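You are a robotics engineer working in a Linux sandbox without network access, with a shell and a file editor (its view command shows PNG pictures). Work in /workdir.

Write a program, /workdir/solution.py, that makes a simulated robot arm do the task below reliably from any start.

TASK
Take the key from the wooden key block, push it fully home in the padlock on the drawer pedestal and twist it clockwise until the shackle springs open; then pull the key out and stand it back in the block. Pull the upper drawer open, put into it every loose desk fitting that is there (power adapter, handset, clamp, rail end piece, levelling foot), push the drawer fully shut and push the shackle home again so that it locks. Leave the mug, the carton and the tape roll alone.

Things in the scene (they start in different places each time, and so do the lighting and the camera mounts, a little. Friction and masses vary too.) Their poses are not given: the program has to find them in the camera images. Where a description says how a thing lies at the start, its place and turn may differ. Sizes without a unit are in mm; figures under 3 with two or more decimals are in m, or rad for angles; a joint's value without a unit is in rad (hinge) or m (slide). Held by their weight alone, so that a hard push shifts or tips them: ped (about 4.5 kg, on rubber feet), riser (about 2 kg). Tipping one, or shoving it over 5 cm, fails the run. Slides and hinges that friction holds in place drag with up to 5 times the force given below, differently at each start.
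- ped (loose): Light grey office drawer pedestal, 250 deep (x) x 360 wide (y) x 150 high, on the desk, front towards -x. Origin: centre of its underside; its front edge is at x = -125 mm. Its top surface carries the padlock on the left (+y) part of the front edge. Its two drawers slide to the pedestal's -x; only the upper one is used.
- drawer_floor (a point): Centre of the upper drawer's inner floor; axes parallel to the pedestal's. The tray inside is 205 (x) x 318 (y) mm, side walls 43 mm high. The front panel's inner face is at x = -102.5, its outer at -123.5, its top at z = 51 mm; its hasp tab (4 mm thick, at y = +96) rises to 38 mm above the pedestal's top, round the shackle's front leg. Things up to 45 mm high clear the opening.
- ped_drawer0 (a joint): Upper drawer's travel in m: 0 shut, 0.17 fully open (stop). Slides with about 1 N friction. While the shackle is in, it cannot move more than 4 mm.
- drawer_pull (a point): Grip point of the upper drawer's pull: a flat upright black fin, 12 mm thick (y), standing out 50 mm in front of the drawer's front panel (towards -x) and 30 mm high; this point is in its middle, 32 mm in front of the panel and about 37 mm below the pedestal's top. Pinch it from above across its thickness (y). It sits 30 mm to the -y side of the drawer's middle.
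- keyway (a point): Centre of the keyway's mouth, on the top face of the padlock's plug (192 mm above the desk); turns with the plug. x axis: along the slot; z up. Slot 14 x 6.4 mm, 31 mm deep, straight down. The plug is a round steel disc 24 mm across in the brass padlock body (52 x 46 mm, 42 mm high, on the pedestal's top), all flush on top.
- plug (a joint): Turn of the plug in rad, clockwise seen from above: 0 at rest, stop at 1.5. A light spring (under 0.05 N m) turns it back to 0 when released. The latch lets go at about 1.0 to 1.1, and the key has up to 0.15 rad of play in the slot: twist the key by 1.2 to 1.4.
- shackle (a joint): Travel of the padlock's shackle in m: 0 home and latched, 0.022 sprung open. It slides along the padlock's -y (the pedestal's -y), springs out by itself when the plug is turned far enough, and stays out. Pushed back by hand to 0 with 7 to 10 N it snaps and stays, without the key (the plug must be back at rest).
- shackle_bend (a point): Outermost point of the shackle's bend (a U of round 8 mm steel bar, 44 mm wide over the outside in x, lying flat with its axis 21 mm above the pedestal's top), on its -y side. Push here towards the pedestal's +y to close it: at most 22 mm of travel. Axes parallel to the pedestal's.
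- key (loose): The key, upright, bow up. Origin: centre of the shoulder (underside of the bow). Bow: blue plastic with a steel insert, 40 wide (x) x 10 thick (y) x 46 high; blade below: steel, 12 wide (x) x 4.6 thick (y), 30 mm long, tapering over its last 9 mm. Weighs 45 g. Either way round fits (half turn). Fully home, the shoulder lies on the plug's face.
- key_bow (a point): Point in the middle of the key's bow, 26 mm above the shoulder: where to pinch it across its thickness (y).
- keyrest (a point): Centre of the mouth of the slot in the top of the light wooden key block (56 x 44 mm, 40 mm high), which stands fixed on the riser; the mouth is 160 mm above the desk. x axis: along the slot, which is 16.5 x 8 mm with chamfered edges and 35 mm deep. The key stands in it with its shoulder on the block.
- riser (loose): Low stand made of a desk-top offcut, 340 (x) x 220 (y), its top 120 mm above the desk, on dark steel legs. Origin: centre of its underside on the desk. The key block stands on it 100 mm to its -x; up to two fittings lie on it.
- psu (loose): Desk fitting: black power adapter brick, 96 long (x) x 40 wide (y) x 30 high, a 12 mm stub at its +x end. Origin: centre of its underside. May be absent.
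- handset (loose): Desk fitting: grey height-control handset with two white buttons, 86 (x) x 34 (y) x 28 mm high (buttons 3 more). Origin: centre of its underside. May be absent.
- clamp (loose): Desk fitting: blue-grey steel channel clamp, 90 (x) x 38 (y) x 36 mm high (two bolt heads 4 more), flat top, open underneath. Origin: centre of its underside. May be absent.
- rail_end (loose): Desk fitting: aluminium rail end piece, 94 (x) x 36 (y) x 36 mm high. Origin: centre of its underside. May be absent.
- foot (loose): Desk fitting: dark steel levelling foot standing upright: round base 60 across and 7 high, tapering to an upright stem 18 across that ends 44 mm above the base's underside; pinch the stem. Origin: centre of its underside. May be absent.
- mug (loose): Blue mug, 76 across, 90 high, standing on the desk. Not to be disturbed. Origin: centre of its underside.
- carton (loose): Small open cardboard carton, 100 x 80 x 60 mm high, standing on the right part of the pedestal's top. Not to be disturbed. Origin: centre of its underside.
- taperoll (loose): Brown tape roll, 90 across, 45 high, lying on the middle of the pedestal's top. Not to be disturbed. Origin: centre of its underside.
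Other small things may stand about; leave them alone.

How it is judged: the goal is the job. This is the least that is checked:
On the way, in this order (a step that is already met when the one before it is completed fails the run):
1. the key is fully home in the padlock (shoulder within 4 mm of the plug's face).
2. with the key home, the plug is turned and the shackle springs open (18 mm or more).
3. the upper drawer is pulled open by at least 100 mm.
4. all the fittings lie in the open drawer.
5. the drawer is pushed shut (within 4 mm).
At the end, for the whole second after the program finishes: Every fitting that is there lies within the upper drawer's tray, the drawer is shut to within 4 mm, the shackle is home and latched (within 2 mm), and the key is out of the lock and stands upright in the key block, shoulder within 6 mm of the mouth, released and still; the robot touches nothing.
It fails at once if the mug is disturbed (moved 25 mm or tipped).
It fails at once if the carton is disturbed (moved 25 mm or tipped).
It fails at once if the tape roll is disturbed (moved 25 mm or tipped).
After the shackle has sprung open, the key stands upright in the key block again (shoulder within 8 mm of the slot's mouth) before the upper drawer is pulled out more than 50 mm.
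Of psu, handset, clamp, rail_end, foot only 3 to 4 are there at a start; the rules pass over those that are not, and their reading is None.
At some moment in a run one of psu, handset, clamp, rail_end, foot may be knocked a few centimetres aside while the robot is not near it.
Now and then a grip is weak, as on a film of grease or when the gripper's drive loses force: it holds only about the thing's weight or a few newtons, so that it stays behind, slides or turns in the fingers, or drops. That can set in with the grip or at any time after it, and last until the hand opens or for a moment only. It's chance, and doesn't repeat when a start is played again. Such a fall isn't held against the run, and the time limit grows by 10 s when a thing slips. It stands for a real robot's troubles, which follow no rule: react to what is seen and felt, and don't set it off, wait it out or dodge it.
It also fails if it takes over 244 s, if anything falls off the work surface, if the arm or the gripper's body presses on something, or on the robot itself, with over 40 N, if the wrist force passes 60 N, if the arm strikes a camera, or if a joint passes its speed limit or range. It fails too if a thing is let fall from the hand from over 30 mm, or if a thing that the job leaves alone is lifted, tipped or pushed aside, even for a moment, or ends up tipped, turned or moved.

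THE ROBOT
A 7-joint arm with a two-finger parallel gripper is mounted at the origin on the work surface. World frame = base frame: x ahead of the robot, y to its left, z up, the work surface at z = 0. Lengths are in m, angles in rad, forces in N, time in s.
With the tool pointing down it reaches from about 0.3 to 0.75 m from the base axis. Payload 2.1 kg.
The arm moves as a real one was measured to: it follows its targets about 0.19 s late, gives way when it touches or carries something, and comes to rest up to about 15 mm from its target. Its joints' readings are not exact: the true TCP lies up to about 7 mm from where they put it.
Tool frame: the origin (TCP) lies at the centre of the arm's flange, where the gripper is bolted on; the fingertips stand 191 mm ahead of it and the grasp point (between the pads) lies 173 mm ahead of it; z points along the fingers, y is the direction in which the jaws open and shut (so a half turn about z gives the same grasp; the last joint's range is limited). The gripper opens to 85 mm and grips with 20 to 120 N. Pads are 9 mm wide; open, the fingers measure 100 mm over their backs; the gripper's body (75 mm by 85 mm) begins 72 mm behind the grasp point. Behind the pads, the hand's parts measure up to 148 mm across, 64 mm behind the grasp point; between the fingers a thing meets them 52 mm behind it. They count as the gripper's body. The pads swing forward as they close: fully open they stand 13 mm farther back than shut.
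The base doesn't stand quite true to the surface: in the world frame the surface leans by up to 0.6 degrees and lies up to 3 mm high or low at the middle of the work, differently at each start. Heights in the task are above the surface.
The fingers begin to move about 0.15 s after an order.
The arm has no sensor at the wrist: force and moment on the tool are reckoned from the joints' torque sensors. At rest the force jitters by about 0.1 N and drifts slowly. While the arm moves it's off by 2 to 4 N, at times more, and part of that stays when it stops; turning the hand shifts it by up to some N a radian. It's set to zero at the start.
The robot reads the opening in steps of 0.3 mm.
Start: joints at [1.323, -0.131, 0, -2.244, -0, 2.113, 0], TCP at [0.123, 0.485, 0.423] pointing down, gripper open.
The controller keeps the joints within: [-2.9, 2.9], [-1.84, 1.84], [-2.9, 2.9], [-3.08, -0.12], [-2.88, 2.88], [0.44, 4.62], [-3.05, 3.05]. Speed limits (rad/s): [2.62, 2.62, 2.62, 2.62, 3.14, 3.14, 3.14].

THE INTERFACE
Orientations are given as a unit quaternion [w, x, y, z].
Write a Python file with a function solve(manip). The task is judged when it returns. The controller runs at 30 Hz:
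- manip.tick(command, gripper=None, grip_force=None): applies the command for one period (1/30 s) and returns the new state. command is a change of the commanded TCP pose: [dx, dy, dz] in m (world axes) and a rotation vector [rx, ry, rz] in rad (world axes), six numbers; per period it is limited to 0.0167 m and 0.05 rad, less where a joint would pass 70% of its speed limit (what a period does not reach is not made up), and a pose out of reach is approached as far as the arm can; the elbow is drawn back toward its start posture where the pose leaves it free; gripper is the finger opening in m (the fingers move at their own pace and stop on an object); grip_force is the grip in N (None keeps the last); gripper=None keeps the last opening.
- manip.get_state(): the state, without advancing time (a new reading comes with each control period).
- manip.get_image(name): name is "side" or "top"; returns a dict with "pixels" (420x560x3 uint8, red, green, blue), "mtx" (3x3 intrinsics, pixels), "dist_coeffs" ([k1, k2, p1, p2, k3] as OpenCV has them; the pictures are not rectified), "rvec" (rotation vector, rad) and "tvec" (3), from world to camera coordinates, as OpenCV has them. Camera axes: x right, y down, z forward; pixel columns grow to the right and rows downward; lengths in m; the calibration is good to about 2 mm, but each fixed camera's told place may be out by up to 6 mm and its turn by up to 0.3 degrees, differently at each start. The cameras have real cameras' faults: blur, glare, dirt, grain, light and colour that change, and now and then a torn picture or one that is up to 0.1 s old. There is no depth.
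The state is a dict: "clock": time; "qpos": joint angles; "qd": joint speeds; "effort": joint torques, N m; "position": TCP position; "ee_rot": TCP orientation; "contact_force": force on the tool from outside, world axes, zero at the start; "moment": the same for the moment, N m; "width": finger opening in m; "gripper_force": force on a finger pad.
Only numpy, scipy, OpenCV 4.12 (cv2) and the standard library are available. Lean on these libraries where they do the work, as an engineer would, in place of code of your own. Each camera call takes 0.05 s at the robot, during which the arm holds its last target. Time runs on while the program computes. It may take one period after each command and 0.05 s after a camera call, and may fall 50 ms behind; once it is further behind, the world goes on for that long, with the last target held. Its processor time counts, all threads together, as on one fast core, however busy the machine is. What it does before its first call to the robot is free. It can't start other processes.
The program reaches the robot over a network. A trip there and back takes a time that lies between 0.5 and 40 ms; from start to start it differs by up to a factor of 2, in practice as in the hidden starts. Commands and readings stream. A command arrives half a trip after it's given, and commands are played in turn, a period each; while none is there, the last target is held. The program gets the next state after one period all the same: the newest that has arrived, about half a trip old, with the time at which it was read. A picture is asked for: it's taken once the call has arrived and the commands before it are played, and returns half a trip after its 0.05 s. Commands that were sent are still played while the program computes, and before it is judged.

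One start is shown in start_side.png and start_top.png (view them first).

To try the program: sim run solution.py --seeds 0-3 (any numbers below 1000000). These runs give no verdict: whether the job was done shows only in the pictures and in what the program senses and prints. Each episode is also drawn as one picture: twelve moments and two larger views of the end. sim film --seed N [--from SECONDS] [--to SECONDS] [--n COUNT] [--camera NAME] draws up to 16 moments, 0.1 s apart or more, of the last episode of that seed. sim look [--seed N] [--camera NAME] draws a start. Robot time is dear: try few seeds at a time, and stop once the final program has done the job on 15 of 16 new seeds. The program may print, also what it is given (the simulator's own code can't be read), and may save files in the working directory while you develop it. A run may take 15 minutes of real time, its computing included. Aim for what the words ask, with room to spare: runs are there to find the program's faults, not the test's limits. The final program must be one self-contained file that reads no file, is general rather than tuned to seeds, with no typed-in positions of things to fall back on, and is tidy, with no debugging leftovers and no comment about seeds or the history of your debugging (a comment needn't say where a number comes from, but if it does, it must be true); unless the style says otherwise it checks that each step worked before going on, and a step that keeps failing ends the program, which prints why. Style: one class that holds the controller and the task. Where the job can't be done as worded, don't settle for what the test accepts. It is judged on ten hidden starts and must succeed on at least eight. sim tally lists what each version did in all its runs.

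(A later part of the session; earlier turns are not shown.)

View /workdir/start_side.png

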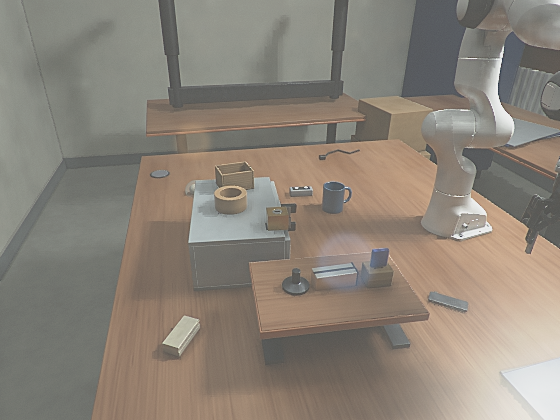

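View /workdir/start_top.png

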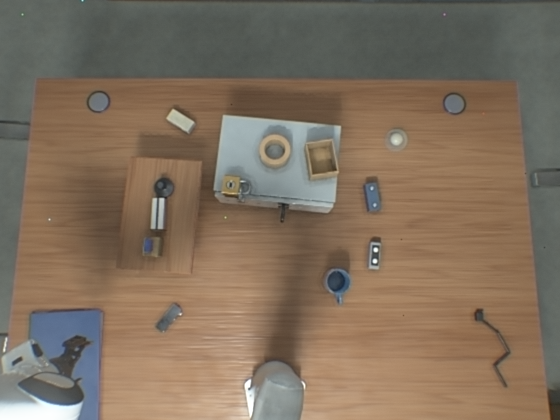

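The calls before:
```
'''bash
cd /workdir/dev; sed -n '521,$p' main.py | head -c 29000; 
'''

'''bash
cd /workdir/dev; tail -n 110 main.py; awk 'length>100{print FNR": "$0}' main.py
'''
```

```text
        """Close slowly, giving way along the jaws; True if they stop on something."""
        self.grip_force = grip_force
        jaws = self.hand[:3, 1]
        widths = deque(maxlen=7)
        for tick in range(90):
            self.opening = max(self.opening - 1.5 * MM, 0)
            drift = (self.hand - self.target)[:3, 3] @ jaws
            self.targets.append(shifted(self.target, 0.3 * drift * jaws))
            self.step(self.target, stiff=False)
            widths.append(self.width)
            if tick > 12 and np.ptp(widths) < 0.4 * MM:
                break
        self.opening = 0
        self.hold(0.2, stiff=False)
        self.stay()
        return 0.65 * thickness < self.width < 1.2 * thickness + 3 * MM

    def rise(self, height=TRAVEL_HEIGHT):
        if self.target[2, 3] < height - 3 * MM:
            self.move(shifted(self.target, (height - self.target[2, 3]) * Z))

    def travel(self, goal, height=TRAVEL_HEIGHT):
        """Go up, then across to above a hand pose, unless already there."""
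        if level_distance(goal, self.target[:3, 3]) < 0.02:
            return
        self.rise(height)
        if not self.move(shifted(goal, max(height - goal[2, 3], 0) * Z)):
            raise RuntimeError("the arm met something while travelling")

    # ------------------------------------------------------------ looking

    def look(self, camera, count=3):
        view = make_view([self.manip.get_image(camera) for _ in range(count)])
        self.read(self.manip.get_state())
        return view

    def overview(self):
        """A top view with the arm drawn back."""
        self.travel(LOOKOUT)
        self.hold(0.2)
        return self.look("top", 4)

    def survey(self):
        """Find the pedestal, the padlock, the key, the mug and the fittings."""
        top, side = self.look("top", 6), self.look("side", 6)
        score, ped = search(top, PEDESTAL, WORK_AREA + [0.2, 0], 0, np.arange(-10, 11) * 0.05,
                            allowed=in_reach, cell=8 * MM)
        if score < 0.35:
            raise RuntimeError("the pedestal is not in view")
        ped, _ = refine(top, PEDESTAL, ped)
        lock_top = locate(top, PADLOCK, ped @ pose(KEYWAY), [4 * MM, 4 * MM], turn=False)
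        self.ped_seen = lock_top @ pose(-KEYWAY)
        self.lock = self.landmark(side, PADLOCK, lock_top, turn=False)

        blue = [cv2.GaussianBlur(blueness(plan_view(view, WORK_AREA, KEYREST_TOP + 0.025, 3 * MM)),
                                 (0, 0), blur) for view, blur in ((top, 3), (side, 6))]
        peak = WORK_AREA[0] + np.array(cv2.minMaxLoc(blue[0] * blue[1])[3]) * 3 * MM
        rest_top, _ = refine(top, BLOCK + BOW, pose([*peak, KEYREST_TOP]))
        self.rest = self.landmark(side, BLOCK + BOW, rest_top, turn=True)
        self.riser_seen = self.rest.frame @ pose([0.1, 0, -KEYREST_TOP])

        key = silhouette(side.pixels.shape[:2], project(side, corners_of(placed(BOW, self.rest.side))), 2)
        self.backdrop = np.float32(cv2.inpaint(np.uint8(side.pixels), key, 3, cv2.INPAINT_TELEA))
        self.top = top

        warmth = cv2.blur(tone_and_warmth(plan_view(side, WORK_AREA, 0.07, 3 * MM))[1], (9, 9))
        _, self.mug_seen = search(top, MUG, WORK_AREA, 0, [0], allowed=lambda places: (
            self.on_open_desk(places) & (warmth < np.median(warmth) / 2)))
        ring = to_world(self.mug_seen, flat(circle(112, corners=36), 65, BLUE)[0][0])
        colours = cv2.remap(cv2.blur(top.pixels, (3, 3)), np.float32(project(top, ring[None])),
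                            None, cv2.INTER_LINEAR)
        self.handle_seen = pose(ring[tone_and_warmth(colours)[1].argmin()])
        self.fittings = self.find_fittings(top, dict.fromkeys(FITTINGS))
        self.say("fittings seen: " + ", ".join(self.fittings))

    @staticmethod
    def landmark(side, shape, seen_from_top, turn):
        """A slot for the key: its mouth as each camera has it, and in the arm's coordinates."""
        seen = locate(side, shape, seen_from_top, [6 * MM, 9 * MM], turn)
        return SimpleNamespace(top=seen_from_top, side=seen, view=side, side_error=np.zeros(3),
                               frame=pose(seen_from_top[:3, 3], yaw_of(seen)))

    def on_riser(self, places, margin=0.0):
        return box_distance(self.riser_seen, [-0.17, -0.11, -1], [0.17, 0.11, 1], places) < margin

    def on_open_desk(self, places):
        front = FRONT - self.drawer_travel
        return ((box_distance(self.ped_seen, [front, -0.18, -1], [0.19, 0.18, 1], places) > 0.025)
                & (box_distance(self.ped_seen, [front - 0.05, -0.04, -1], [0, -0.02, 1], places) > 0.03)
                & ~self.on_riser(places, 0.02) & in_reach(places))

    def in_tray(self, places):
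        low, high = [TRAY_FRONT - self.drawer_travel, -0.159, -1], [TRAY_FRONT + 0.03, 0.159, 1]
        return box_distance(self.ped_seen, low, high, places) < -0.008

    def find_fittings(self, top, expected):
        """Poses of fittings as the top camera has them, best match first.

        `expected` gives for each name the pose near which to look first, or None for a fitting
        that may be absent and so needs a better match.
        """
        def on_desk(places):
            hidden = self.on_riser(places + (top.eye - places) * RISER_TOP / top.eye[2])
            by_arm = level_distance(LOOKOUT, places) < 0.15
            return (self.on_open_desk(places) & ~hidden & ~by_arm
                    & (level_distance(self.mug_seen, places) > 0.06))

        def beside_block(places):
            return self.on_riser(places) & (level_distance(self.rest.top, places) > 0.04)

        def vacant(places):
            return np.all([box_distance(*fitting_box(*entry), places * [1, 1, 0] + entry[1][2, 3] * Z) > 0.012
                           for entry in found.items()], axis=0)

        def match(name, area, base, allowed):
            boxy = name != "foot"
            return search(top, FITTINGS[name].shape, area, base,
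                          np.arange(-9, 9) * np.pi / 18 if boxy else [0], boxy,
                          lambda places: allowed(places) & vacant(places))

        surfaces = [(WORK_AREA, 0, on_desk), (around(self.riser_seen, 0.2), RISER_TOP, beside_block)]
        if self.drawer_travel:
            surfaces.append((around(self.ped_seen @ pose(-0.18 * X), 0.2), TRAY_FLOOR, self.in_tray))
        found = {}
        matches = []
        for name, guess in expected.items():
            nearby = [(around(guess, 0.16), base, allowed) for _, base, allowed in surfaces
                      if guess is not None and abs(guess[2, 3] - base) < 0.01]
            for options in (nearby, surfaces):
                entries = [(*match(name, *surface), name, surface) for surface in options]
                if any(entry[0] > GOOD_MATCH for entry in entries):
                    break
            matches += entries
        while matches:
            matches.sort(key=lambda entry: entry[0])
            score, frame, name, surface = matches.pop()
            if name in found or score < (SURE_MATCH if expected[name] is None else LIKELY_MATCH):
                continue
            if vacant(frame[:3, 3]):
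                found[name] = frame
                if name != "foot":
                    fitted, _ = refine(top, FITTINGS[name].shape, frame, passes=1)
                    if level_distance(frame, fitted[:3, 3]) < 6 * MM:
                        found[name] = fitted
            else:
                options = [surface] if expected[name] is None else surfaces
                matches += [(*match(name, *option), name, option) for option in options]
        return found

    def from_top(self, seen):
        """A pose seen by the top camera, corrected by its error at the nearer key slot."""
        slot = min(self.lock, self.rest, key=lambda slot: level_distance(slot.top, seen[:3, 3]))
        if self.on_riser(seen[:3, 3]):
            slot = self.rest
        return shifted(seen, (slot.frame - slot.top)[:3, 3])

    def place_slot(self, slot, aside=0.0):
        """Move a slot across its length, then onto the side camera's line of sight to it."""
        near = to_world(slot.frame, aside * Y) + slot.side_error
        spot = along_ray(slot.view, slot.side[:3, 3], near, slot.frame[:3, 1])
        slot.frame = pose(spot - slot.side_error, yaw_of(slot.frame))

    def side_look(self):
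        self.hold(0.2, stiff=False)
        return self.look("side")

    def sight_hand(self, view, slot, held=()):
        """Measure, near a slot, how far from its own reading the side camera sees the hand."""
        far, near = hand_shape(self.width)
        whole = placed(far + list(held) + near, self.hand)
        dark = [face for face in whole if face[1] != GREY]
        plane = self.hand[:3, [0, 2]]
        error = slot.side_error @ plane
        for shape, height, spread, margin in ((dark, 40, (-12, -6, 0, 6, 12), 8), (whole, 36, (-3, 0, 3), 4)):
            window = prism(rectangle(16, 14, 0, self.width / MM / 2 + 7), 0, height, GREY)
            error, _ = fit_faces(
                view, lambda xz: [(corners + plane @ xz, colour) for corners, colour in shape],
                [3 * MM, 3 * MM], error + np.array(list(product(spread, repeat=2))) * MM,
                placed(window, shifted(self.hand, plane @ error)),
                self.backdrop if held else slot.view.pixels, margin)
        slot.side_error = plane @ error
        self.place_slot(slot)

    def sight_key(self, view, slot, shape=BOW + BLADE):
        """Measure, near a slot, how the key sits in the fingers."""
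        hand = shifted(self.hand, slot.side_error)
        far, near = (placed(part, hand) for part in hand_shape(self.width))

        def held(x, z, tilt):
            return pose([x, 0, z], pitch=tilt) @ pose(-BOW_CENTRE * Z)

        def shape_at(parameters):
            return far + placed(shape, hand @ held(*parameters)) + near

        x, _, z = to_world(self.key, BOW_CENTRE * Z)
        known = (x, z, np.arctan2(self.key[0, 2], self.key[2, 2]))
        guesses = [known, *product([x], np.arange(-14, 43, 7) * MM, np.arange(-4, 5) * 0.25)]
        window = placed(prism(rectangle(60, 10), -50, 45, GREY), hand)
        steps = [3 * MM, 3 * MM, 0.08]
        best, _ = fit_faces(view, shape_at, steps, guesses, window, self.backdrop)
        best, misfit = fit_faces(view, shape_at, steps, [best], placed(shape, hand @ held(*best)),
                                 self.backdrop)
        self.key = held(*best)

    def see_shackle_travel(self, top):
        """How far out the shackle's bend, as it looked at the start, is found again."""
        across, along = np.mgrid[-18:19:2, -6:17:2] * MM
        bend = SHACKLE_BEND + np.dstack([across, along, 0 * along])

        def detail(view, travel):
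            pixels = np.float32(project(view, to_world(self.ped_seen, bend - travel * Y)))
            tone = tone_and_warmth(cv2.remap(view.pixels, pixels, None, cv2.INTER_LINEAR))[0]
            tone -= cv2.GaussianBlur(tone, (0, 0), 3)
            return (tone - tone.mean(1, keepdims=True)).ravel()

        latched = detail(self.top, 0)
        return max(np.arange(-6, 27) * MM,
                   key=lambda travel: np.corrcoef(latched, detail(top, travel))[0, 1])

    def see_drawer_travel(self, top):
        """How far the drawer stands out: its front is a grey bar with wood to either side."""
        travels = np.arange(0.02, 0.18, MM)
        x, y = np.meshgrid(np.arange(FRONT + 0.031, FRONT - 0.2, -MM), np.arange(-0.15, 0.15, 0.004))
        pixels = project(top, to_world(self.ped_seen, np.dstack([x, y, 0 * x + 0.135])))
        warmth = np.median(tone_and_warmth(
            cv2.remap(top.pixels, np.float32(pixels), None, cv2.INTER_LINEAR))[1], axis=0)

        def band(start, end):
            spots = FRONT - travels[:, None] + np.linspace(start, end, 10)
            return np.interp(-spots, -x[0], warmth).mean(1)

        contrast = np.minimum(band(-0.016, -0.006), band(0.025, 0.035)) - band(0, 0.021)
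        # A gap too narrow to show the tray is taken to be half of the narrowest that does.
        return travels[contrast.argmax()] if contrast.max() > 0.08 else travels[0] / 2

    # ------------------------------------------------------------ the key

    def holds_key(self):
        return 6 * MM < self.width < 14 * MM

    def key_has_slid(self):
        return abs(self.key[2, 3] + KEY_GRIP) > 9 * MM

    def key_height(self, slot):
        """The shoulder's height over a slot, unaffected by doubt about the slot's distance."""
        shoulder = (self.hand @ self.key)[:3, 3] + slot.side_error
        return (shoulder - along_ray(slot.view, slot.side[:3, 3], shoulder, slot.frame[:3, 1]))[2]

    def take_key(self):
        """Grip the key in the block. The first pinch tells how far from the side camera it is."""
        self.opening = 0.05
        self.travel(self.rest.frame)
        self.settle(2 * MM)
        self.sight_hand(self.side_look(), self.rest)
        self.rest.frame[2, 3] = (self.rest.frame[2, 3] + KEYREST_TOP) / 2
        self.grip_key(self.rest, 0.05)
        self.note_key_place(self.rest)
        if np.linalg.norm((self.hand @ self.key - self.rest.frame)[:3, 3]) > 3 * MM:
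            self.grip_key(self.rest)
        self.draw_key(self.rest)

    def grip_key(self, slot, opening=0.03):
        """Pinch the key where it stands in a slot."""
        self.set_opening(opening)
        grip = slot.frame @ pose([0, 0, KEY_GRIP])
        if self.target[2, 3] > grip[2, 3] + 0.04:
            self.move(shifted(grip, 0.045 * Z))
        if not self.move(grip, 0.05, touch=5):
            self.move(shifted(self.target, 5 * MM * Z))
        self.settle()
        if not self.pinch(0.010, 80):
            raise RuntimeError("the key is not where it should stand")
        self.key = pose([0, 0, -KEY_GRIP])

    def draw_key(self, slot):
        """Pull the pinched key out of a slot, gripping it anew if it slips."""
        for _ in range(ATTEMPTS):
            self.stay()
            seated = self.target
            self.move(shifted(seated, 0.02 * Z), 0.04)
            self.sight_key(self.side_look(), slot, BOW)
            if self.holds_key() and not self.key_has_slid():
                self.move(shifted(seated, 0.05 * Z), 0.06)
                self.hold(0.2)
                if self.holds_key():
                    return
            self.say("the key slipped in the fingers; gripping it again")
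            self.grip_key(slot)
        raise RuntimeError("the key does not come out of its slot")

    def regrip_key(self, slot):
        self.say("the key slipped at the slot; gripping it again")
        self.grip_key(slot, 0.05)
        self.draw_key(slot)

    def carry_key(self, slot, aside=0.0):
        """Bring the key above a slot and see how it is held."""
        goal = slot.frame @ pose([0, aside, BLADE_LENGTH + 0.012])
        self.travel(goal @ np.linalg.inv(self.key), KEY_TRAVEL_HEIGHT)
        self.move(goal, tool=self.key)
        self.settle(2 * MM)
        if not self.holds_key():
            raise RuntimeError("the key was dropped")
        view = self.side_look()
        self.sight_hand(view, slot, placed(BOW + BLADE, self.key))
        self.sight_key(view, slot)

    def feel_padlock(self):
        """Touch the padlock's side with the blade: the side camera cannot tell this distance."""
        lock = self.lock
        lock.frame = shifted(lock.top, (self.rest.frame - self.rest.top)[:3, 3])
        lock.side_error = self.rest.side_error
        flank = 0.023 + 0.0023
        for _ in range(ATTEMPTS):
            self.carry_key(lock, flank + 0.014)
            clear = self.move(lock.frame @ pose([0, flank + 0.014, 0.012]), 0.04, self.key, touch=5)
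            self.settle(2 * MM)
            touched = clear and not self.move(lock.frame @ pose([0, flank - 0.02, 0.012]), 0.015, self.key, touch=3.5)
            miss = to_local(lock.frame, to_world(self.hand @ self.key, -0.012 * Z))[1] - flank
            self.move(self.target @ pose([0, 0.006, 0]))
            self.move(shifted(self.target, 0.03 * Z))
            self.place_slot(lock, miss)
            if touched:
                return
        raise RuntimeError("the padlock cannot be felt where it was seen")

    def seat_key(self, slot):
        """Push the key home in a slot, trying to either side if its tip misses."""
        for aside in np.array([0, 2, -2, 4, -4, 0, 6, -6]) * MM:
            if not self.holds_key():
                self.regrip_key(slot)
            mouth = slot.frame @ pose([0, aside, 0])
            hover = mouth @ pose(KEY_HOVER * Z)
            self.move(hover, 0.1, self.key)
            self.settle(2 * MM)
            self.sight_key(self.side_look(), slot)
            self.move(hover, 0.1, self.key)
            self.settle(0.6 * MM)
            self.move(shifted(mouth, -0.008 * Z), 0.02, self.key, touch=4)
            if not self.holds_key():
                continue
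            if 3 * MM < self.key_height(slot) < BLADE_LENGTH - 3 * MM:
                self.move(shifted(self.target, -(self.key_height(slot) + 0.025) * Z), 0.025,
                          touch=9, stiff=False)
            if self.key_height(slot) < BLADE_LENGTH - 8 * MM:
                self.sight_key(self.side_look(), slot, BOW)
                if self.key_height(slot) < 3 * MM:
                    return
            self.say("the key did not go home; trying again")
            if self.key_height(slot) < BLADE_LENGTH - 8 * MM and self.key_has_slid():
                self.regrip_key(slot)
            else:
                self.move(shifted(self.target, (KEY_HOVER - self.key_height(slot)) * Z), 0.05)
        raise RuntimeError("the key does not go into its slot")

    def note_key_place(self, slot):
        """Correct a slot's distance from the side camera by where the key stands in it."""
        aside = to_local(slot.frame, (self.hand @ self.key)[:3, 3])[1]
        self.place_slot(slot, aside)

    def twist_key(self, angle):
        home = shifted(self.hand @ self.key, -3 * MM * Z)
        self.move(twisted(home, np.r_[0, 0, 0, -angle * Z]), tool=self.key, stiff=False)
        self.hold(0.4, stiff=False)
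        self.move(home, tool=self.key, stiff=False)
        self.hold(0.3, stiff=False)

    def unlock(self):
        self.take_key()
        self.feel_padlock()
        for angle in (1.5, 1.55, 1.6):
            self.seat_key(self.lock)
            self.note_key_place(self.lock)
            self.twist_key(angle)
            self.draw_key(self.lock)
            self.travel(self.rest.frame @ np.linalg.inv(self.key), KEY_TRAVEL_HEIGHT)
            travel = self.see_shackle_travel(self.look("top", 4))
            if travel > 0.7 * SHACKLE_TRAVEL:
                self.say(f"the shackle is open by {travel / MM:.0f} mm")
                return
            self.say("the shackle is still shut; trying again")
            self.carry_key(self.lock)
        raise RuntimeError("the padlock does not open")

    def key_stands_in_block(self):
        """Whether the side camera sees the bow upright and at its first height on the block."""
        view = self.side_look()
        (_, height, tilt), _ = fit_faces(
            view, lambda xzt: placed(BOW, self.rest.side @ pose([xzt[0], 0, xzt[1]], pitch=xzt[2])),
            [3 * MM, 3 * MM, 0.08], [(0, z * MM, 0) for z in range(0, 31, 5)],
            placed(prism(rectangle(44, 10), 0, 70, BLUE), self.rest.side), self.backdrop)
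        bow = silhouette(view.pixels.shape[:2], project(view, corners_of(placed(BOW, self.rest.side))), 0)
        now, first = (cv2.mean(blueness(each.pixels), bow)[0] for each in (view, self.rest.view))
        return now > first / 3 and abs(height) < 5 * MM and abs(tilt) < 0.2

    def return_key(self):
        self.carry_key(self.rest)
        for _ in range(ATTEMPTS):
            self.seat_key(self.rest)
            self.note_key_place(self.rest)
            self.set_opening(0.04)
            self.rise(KEY_TRAVEL_HEIGHT)
            if self.key_stands_in_block():
                self.say("the key is back in its block")
                return
            self.regrip_key(self.rest)
        raise RuntimeError("the key does not stand in its block")

    # ------------------------------------------------------------ the drawer

    def open_drawer(self):
        self.ped = self.lock.frame @ pose(-KEYWAY)
        wanted = 0.16
        for seen, radius in ((self.mug_seen, 0.055), (self.handle_seen, 0.03)):
            x, y, _ = to_local(self.ped_seen, seen[:3, 3])
            if abs(y) < 0.18 + radius:
                wanted = np.clip(FRONT - x - radius, 0.13, wanted)
        for _ in range(ATTEMPTS):
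            grip = self.ped @ pose(PULL - [self.drawer_travel, 0, 0.012])
            self.opening = 0.045
            self.travel(grip)
            self.move(shifted(grip, 0.04 * Z))
            self.move(grip, 0.05, touch=5)
            self.settle(2 * MM)
            if self.pinch(0.012, 60):
                start = self.target
                self.move(shifted(start, (self.drawer_travel - wanted) * self.ped[:3, 0]), 0.08)
                self.hold(0.4)
                self.drawer_travel += (start - self.hand)[:3, 3] @ self.ped[:3, 0]
                self.stay()
            self.set_opening(0.045)
            top = self.overview()
            self.drawer_travel = self.see_drawer_travel(top)
            self.say(f"the drawer is open by {self.drawer_travel / MM:.0f} mm")
            if self.drawer_travel > max(wanted - 0.02, 0.122):
                return top
        raise RuntimeError("the drawer does not open")

    def push(self, start, stroke, speed, force):
        """Push with shut fingers from a place in the pedestal's frame; returns where they stop."""
        self.opening = 0
        begin = self.ped @ pose(start)
        self.travel(begin)
        self.move(shifted(begin, 0.035 * Z))
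        self.move(begin, 0.05, touch=5)
        self.settle(1.5 * MM)
        self.move(begin @ pose(stroke), speed, touch=force)
        reached = to_local(self.ped, self.hand[:3, 3])
        self.move(self.target @ pose(-0.012 * stroke / np.linalg.norm(stroke)))
        return reached

    def shut_drawer(self):
        for force in (10, 13, 16):
            start = [FRONT - self.drawer_travel - 0.025, 0.015, 0.125]
            reached = self.push(start, (self.drawer_travel + 0.055) * X, 0.05, force)
            self.drawer_travel = max(FRONT - FINGER_EDGE - reached[0], 0)
            if self.drawer_travel < 4 * MM:
                self.say(f"the drawer is shut, felt at {self.drawer_travel / MM:.0f} mm")
                return
            self.say("the drawer stopped short; pushing again")
        raise RuntimeError("the drawer does not shut")

    def latch_shackle(self):
        start = SHACKLE_BEND - [0, SHACKLE_TRAVEL + 0.022, 0.010]
        for force in (18, 21, 24):
            self.push(start, 0.095 * Y, 0.02, force)
            travel = self.see_shackle_travel(self.overview())
            if travel < 2.5 * MM:
                self.say(f"the shackle is latched, seen at {travel / MM:.0f} mm")
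                return
            self.say("the shackle is still out; pushing again")
        raise RuntimeError("the shackle does not latch")

    # ------------------------------------------------------------ the fittings

    def clearance(self, points, others):
        """Least distance of each set of points from what the hand must not touch."""
        front = FRONT - self.drawer_travel
        boxes = [(self.ped_seen, [FRONT, -0.18, 0], [0.125, 0.18, PEDESTAL_TOP]),
                 (self.ped_seen, [front, -0.168, 0.08], [0, 0.168, 0.14]),
                 (self.ped_seen, [front, -0.18, 0.075], [front + 0.021, 0.18, PEDESTAL_TOP]),
                 (self.ped_seen, [-0.065, -0.2, PEDESTAL_TOP], [0.125, 0.07, 0.215]),
                 (self.riser_seen, [-0.17, -0.11, 0], [0.17, 0.11, RISER_TOP - 0.015]),
                 (self.rest.top, [-0.028, -0.022, -0.04], [0.028, 0.022, 0.046])]
        boxes += [fitting_box(*entry) for entry in others.items()]
        distances = [box_distance(*box, points) for box in boxes]
        for frame, radius, height in ((self.mug_seen, 0.042, 0.094), (self.handle_seen, 0.018, 0.082)):
            distances.append(np.maximum(level_distance(frame, points) - radius, points[..., 2] - height))
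        return np.min(distances, axis=(0, -1))

    def plan_grip(self, name, found, opening):
        """The most central, upright grip with room around it: (place along, yaw, pitch, roll)."""
        if name == "foot":
            options = np.array(list(product([0], [0, -0.4, 0.4, -0.8, 0.8, -1.3, 1.3], [0], [0])))
        else:
            options = np.array(list(product([0, -0.01, 0.01, -0.02, 0.02], [0],
                                            [0, -0.2, 0.2, -0.4, 0.4], [0, -0.1, 0.1, -0.2, 0.2, -0.3, 0.3])))
        hand = edge_points(sum(hand_shape(opening), []))
        height = FOOT_GRIP if name == "foot" else BOX_GRIP
        points = np.array([to_world(found[name] @ pose([along, 0, height], *turn), hand)
                           for along, *turn in options])
        room = self.clearance(points, {key: found[key] for key in found if key != name})
        best = np.argmax(room.clip(None, 0.014) - abs(options) @ [0.2, 0.003, 0.01, 0.025])
        return options[best]

    def aim_at_foot(self, seen, frame):
        """Sight the foot and then the hand above it from the side; returns the foot's pose.

        The stem is only twice as wide as a pad, which is too fine for the top camera.
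        """
        foot = self.landmark(self.look("side"), FITTINGS["foot"].shape, seen, turn=False)
        foot.frame, foot.side_error = frame, self.rest.side_error
        self.travel(frame)
        self.move(shifted(frame, 0.075 * Z))
        self.settle(2 * MM)
        self.sight_hand(self.side_look(), foot)
        return frame @ pose(np.clip(to_local(frame, foot.frame[:3, 3])[0], -0.012, 0.012) * X)

    def pick(self, name, found, attempt):
        """Pinch a fitting and lift it; returns its pose in the hand, or None."""
        is_foot = name == "foot"
        thickness = FITTINGS[name].thickness
        self.opening = thickness + JAW_ROOM
        if is_foot:
            sight = self.rest.view.eye - found[name][:3, 3]
            found[name] = pose(found[name][:3, 3], np.arctan2(-sight[0], sight[1]))
        along, yaw, pitch, roll = self.plan_grip(name, found, self.opening)
        place = [along, 0, FOOT_GRIP if is_foot else BOX_GRIP]
        thing = self.from_top(found[name])
        if is_foot:
            if self.on_riser(found[name][:3, 3]):
                thing = self.aim_at_foot(found[name], thing)
            thing = thing @ pose((0, 0, 4, -4)[attempt] * MM * X)
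        grip = thing @ pose(place, yaw, pitch, roll)
        over = grip @ pose([0, 0, 0.05])
        self.travel(over)
        if not self.move(over):
            return None
        self.settle(3 * MM)
        if is_foot:
            if not self.move(grip, 0.04, touch=5):
                return None
            self.settle()
        else:
            self.move(grip @ pose([0, 0, -0.025]), 0.04, touch=4)
            landing = self.hand[2, 3] + tip_setback(self.width) - thing[2, 3] - abs(roll) * 0.04
            if landing > 0.016:
                return None
            self.move(shifted(grip, (landing + abs(roll) * 0.025) * Z))
            self.settle(2 * MM, 0.6)
        if not self.pinch(thickness, 60):
            return None
        self.move(shifted(self.target, 0.05 * grip[:3, 2]))
        return np.linalg.inv(pose(place, pitch=pitch))

    def put_down(self, held, berth):
        """Carry the held fitting to a berth in the tray; False if it is lost on the way."""
        gripped = self.width
        goal = self.ped @ berth
        self.rise()
        if self.width < gripped / 2:
            return False
        self.travel(goal @ np.linalg.inv(held))
        self.settle(5 * MM, 0.5)
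        if self.width < gripped / 2:
            return False
        self.move(shifted(goal, 0.03 * Z), 0.12, held)
        self.move(shifted(goal, -0.02 * Z), 0.035, held, touch=4)
        kept = self.width > gripped / 2
        self.move(shifted(self.target, 1 * MM * Z))
        self.set_opening(gripped + 0.016)
        self.move(self.target @ pose([0, 0, 0.05]))
        return kept

    def is_stowed(self, seen):
        return abs(seen[2, 3] - TRAY_FLOOR) < 0.01

    def choose_berth(self, seen, stowed):
        """A free place across the tray, as near as may be to the side the fitting comes from."""
        berths = np.linspace(-0.111, 0.111, 75)
        if to_local(self.ped_seen, seen[:3, 3])[1] > 0:
            berths = berths[::-1]
        room = np.full(len(berths), 0.048)
        for name, frame in stowed.items():
            taken = to_local(self.ped_seen, to_world(frame, corners_of(FITTINGS[name].shape)))[:, 1]
            room = np.minimum(room, np.maximum
```

```text
        thing = self.from_top(found[name])
        if is_foot:
            if self.on_riser(found[name][:3, 3]):
                thing = self.aim_at_foot(found[name], thing)
            thing = thing @ pose((0, 0, 4, -4)[attempt] * MM * X)
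        grip = thing @ pose(place, yaw, pitch, roll)
        over = grip @ pose([0, 0, 0.05])
        self.travel(over)
        if not self.move(over):
            return None
        self.settle(3 * MM)
        if is_foot:
            if not self.move(grip, 0.04, touch=5):
                return None
            self.settle()
        else:
            self.move(grip @ pose([0, 0, -0.025]), 0.04, touch=4)
            landing = self.hand[2, 3] + tip_setback(self.width) - thing[2, 3] - abs(roll) * 0.04
            if landing > 0.016:
                return None
            self.move(shifted(grip, (landing + abs(roll) * 0.025) * Z))
            self.settle(2 * MM, 0.6)
        if not self.pinch(thickness, 60):
            return None
        self.move(shifted(self.target, 0.05 * grip[:3, 2]))
        return np.linalg.inv(pose(place, pitch=pitch))

    def put_down(self, held, berth):
        """Carry the held fitting to a berth in the tray; False if it is lost on the way."""
        gripped = self.width
        goal = self.ped @ berth
        self.rise()
        if self.width < gripped / 2:
            return False
        self.travel(goal @ np.linalg.inv(held))
        self.settle(5 * MM, 0.5)
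        if self.width < gripped / 2:
            return False
        self.move(shifted(goal, 0.03 * Z), 0.12, held)
        self.move(shifted(goal, -0.02 * Z), 0.035, held, touch=4)
        kept = self.width > gripped / 2
        self.move(shifted(self.target, 1 * MM * Z))
        self.set_opening(gripped + 0.016)
        self.move(self.target @ pose([0, 0, 0.05]))
        return kept

    def is_stowed(self, seen):
        return abs(seen[2, 3] - TRAY_FLOOR) < 0.01

    def choose_berth(self, seen, stowed):
        """A free place across the tray, as near as may be to the side the fitting comes from."""
        berths = np.linspace(-0.111, 0.111, 75)
        if to_local(self.ped_seen, seen[:3, 3])[1] > 0:
            berths = berths[::-1]
        room = np.full(len(berths), 0.048)
        for name, frame in stowed.items():
            taken = to_local(self.ped_seen, to_world(frame, corners_of(FITTINGS[name].shape)))[:, 1]
            room = np.minimum(room, np.maximum(taken.min() - berths, berths - taken.max()))
        return pose([TRAY_FRONT - self.drawer_travel / 2 - 0.003, berths[room.argmax()], TRAY_FLOOR])

    def stow_fittings(self, top):
        """Pick and place until the top camera sees every fitting in the tray."""
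        tries = dict.fromkeys(FITTINGS, 0)
        count, blank_looks = len(self.fittings), 0
        while True:
            nearly_done = sum(map(self.is_stowed, self.fittings.values())) >= count
            found = self.find_fittings(
                top, {**dict.fromkeys(FITTINGS if nearly_done or blank_looks else ()), **self.fittings})
            count = max(count, len(found))
            self.fittings = found if len(found) == count else {**self.fittings, **found}
            stowed = {name: seen for name, seen in found.items() if self.is_stowed(seen)}
            loose = [name for name in found if name not in stowed and tries[name] < ATTEMPTS]
            if len(stowed) == count:
                self.say("all the fittings lie in the drawer")
                return
            if loose:
                name = min(loose, key=tries.get)
                held = self.pick(name, found, tries[name])
                tries[name] += 1
                berth = self.choose_berth(found[name], stowed)
                if held is None:
                    self.say(f"no hold on the {name}; looking again")
                    self.set_opening(FITTINGS[name].thickness + JAW_ROOM)
                    self.move(self.target @ pose(0.05 * Z))
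                elif self.put_down(held, berth):
                    self.fittings[name] = self.ped_seen @ berth
                else:
                    self.say(f"the {name} slipped from the fingers")
            elif len(found) < count and blank_looks < 2:
                blank_looks += 1
            else:
                raise RuntimeError(f"only {len(stowed)} of {count} fittings could be put away")
            top = self.overview()

    def run(self):
        self.survey()
        self.unlock()
        self.return_key()
        self.stow_fittings(self.open_drawer())
        self.shut_drawer()
        self.latch_shackle()


def solve(manip):
    cv2.setNumThreads(1)
    job = DeskJob(manip)
    try:
        job.run()
    except RuntimeError as reason:
        job.say(f"stopping: {reason}")
111:     body = prism(rectangle(36, 50), 75, 115, LINKAGE) + prism(circle(80, corners=8), 115, 180, LINKAGE)
361:     points = [np.linspace(corners, np.roll(corners, 1, 0), 4).reshape(-1, 3) for corners, _ in shape]
582:         key = silhouette(side.pixels.shape[:2], project(side, corners_of(placed(BOW, self.rest.side))), 2)
609:                 & (box_distance(self.ped_seen, [front - 0.05, -0.04, -1], [0, -0.02, 1], places) > 0.03)
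632:             return np.all([box_distance(*fitting_box(*entry), places * [1, 1, 0] + entry[1][2, 3] * Z) > 0.012
641:         surfaces = [(WORK_AREA, 0, on_desk), (around(self.riser_seen, 0.2), RISER_TOP, beside_block)]
643:             surfaces.append((around(self.ped_seen @ pose(-0.18 * X), 0.2), TRAY_FLOOR, self.in_tray))
694:         for shape, height, spread, margin in ((dark, 40, (-12, -6, 0, 6, 12), 8), (whole, 36, (-3, 0, 3), 4)):
743:         x, y = np.meshgrid(np.arange(FRONT + 0.031, FRONT - 0.2, -MM), np.arange(-0.15, 0.15, 0.004))
838:             touched = clear and not self.move(lock.frame @ pose([0, flank - 0.02, 0.012]), 0.015, self.key, touch=3.5)
912:         bow = silhouette(view.pixels.shape[:2], project(view, corners_of(placed(BOW, self.rest.side))), 0)
1007:         for frame, radius, height in ((self.mug_seen, 0.042, 0.094), (self.handle_seen, 0.018, 0.082)):
1008:             distances.append(np.maximum(level_distance(frame, points) - radius, points[..., 2] - height))
1017:                                             [0, -0.2, 0.2, -0.4, 0.4], [0, -0.1, 0.1, -0.2, 0.2, -0.3, 0.3])))
1107:         return pose([TRAY_FRONT - self.drawer_travel / 2 - 0.003, berths[room.argmax()], TRAY_FLOOR])
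1116:                 top, {**dict.fromkeys(FITTINGS if nearly_done or blank_looks else ()), **self.fittings})
```

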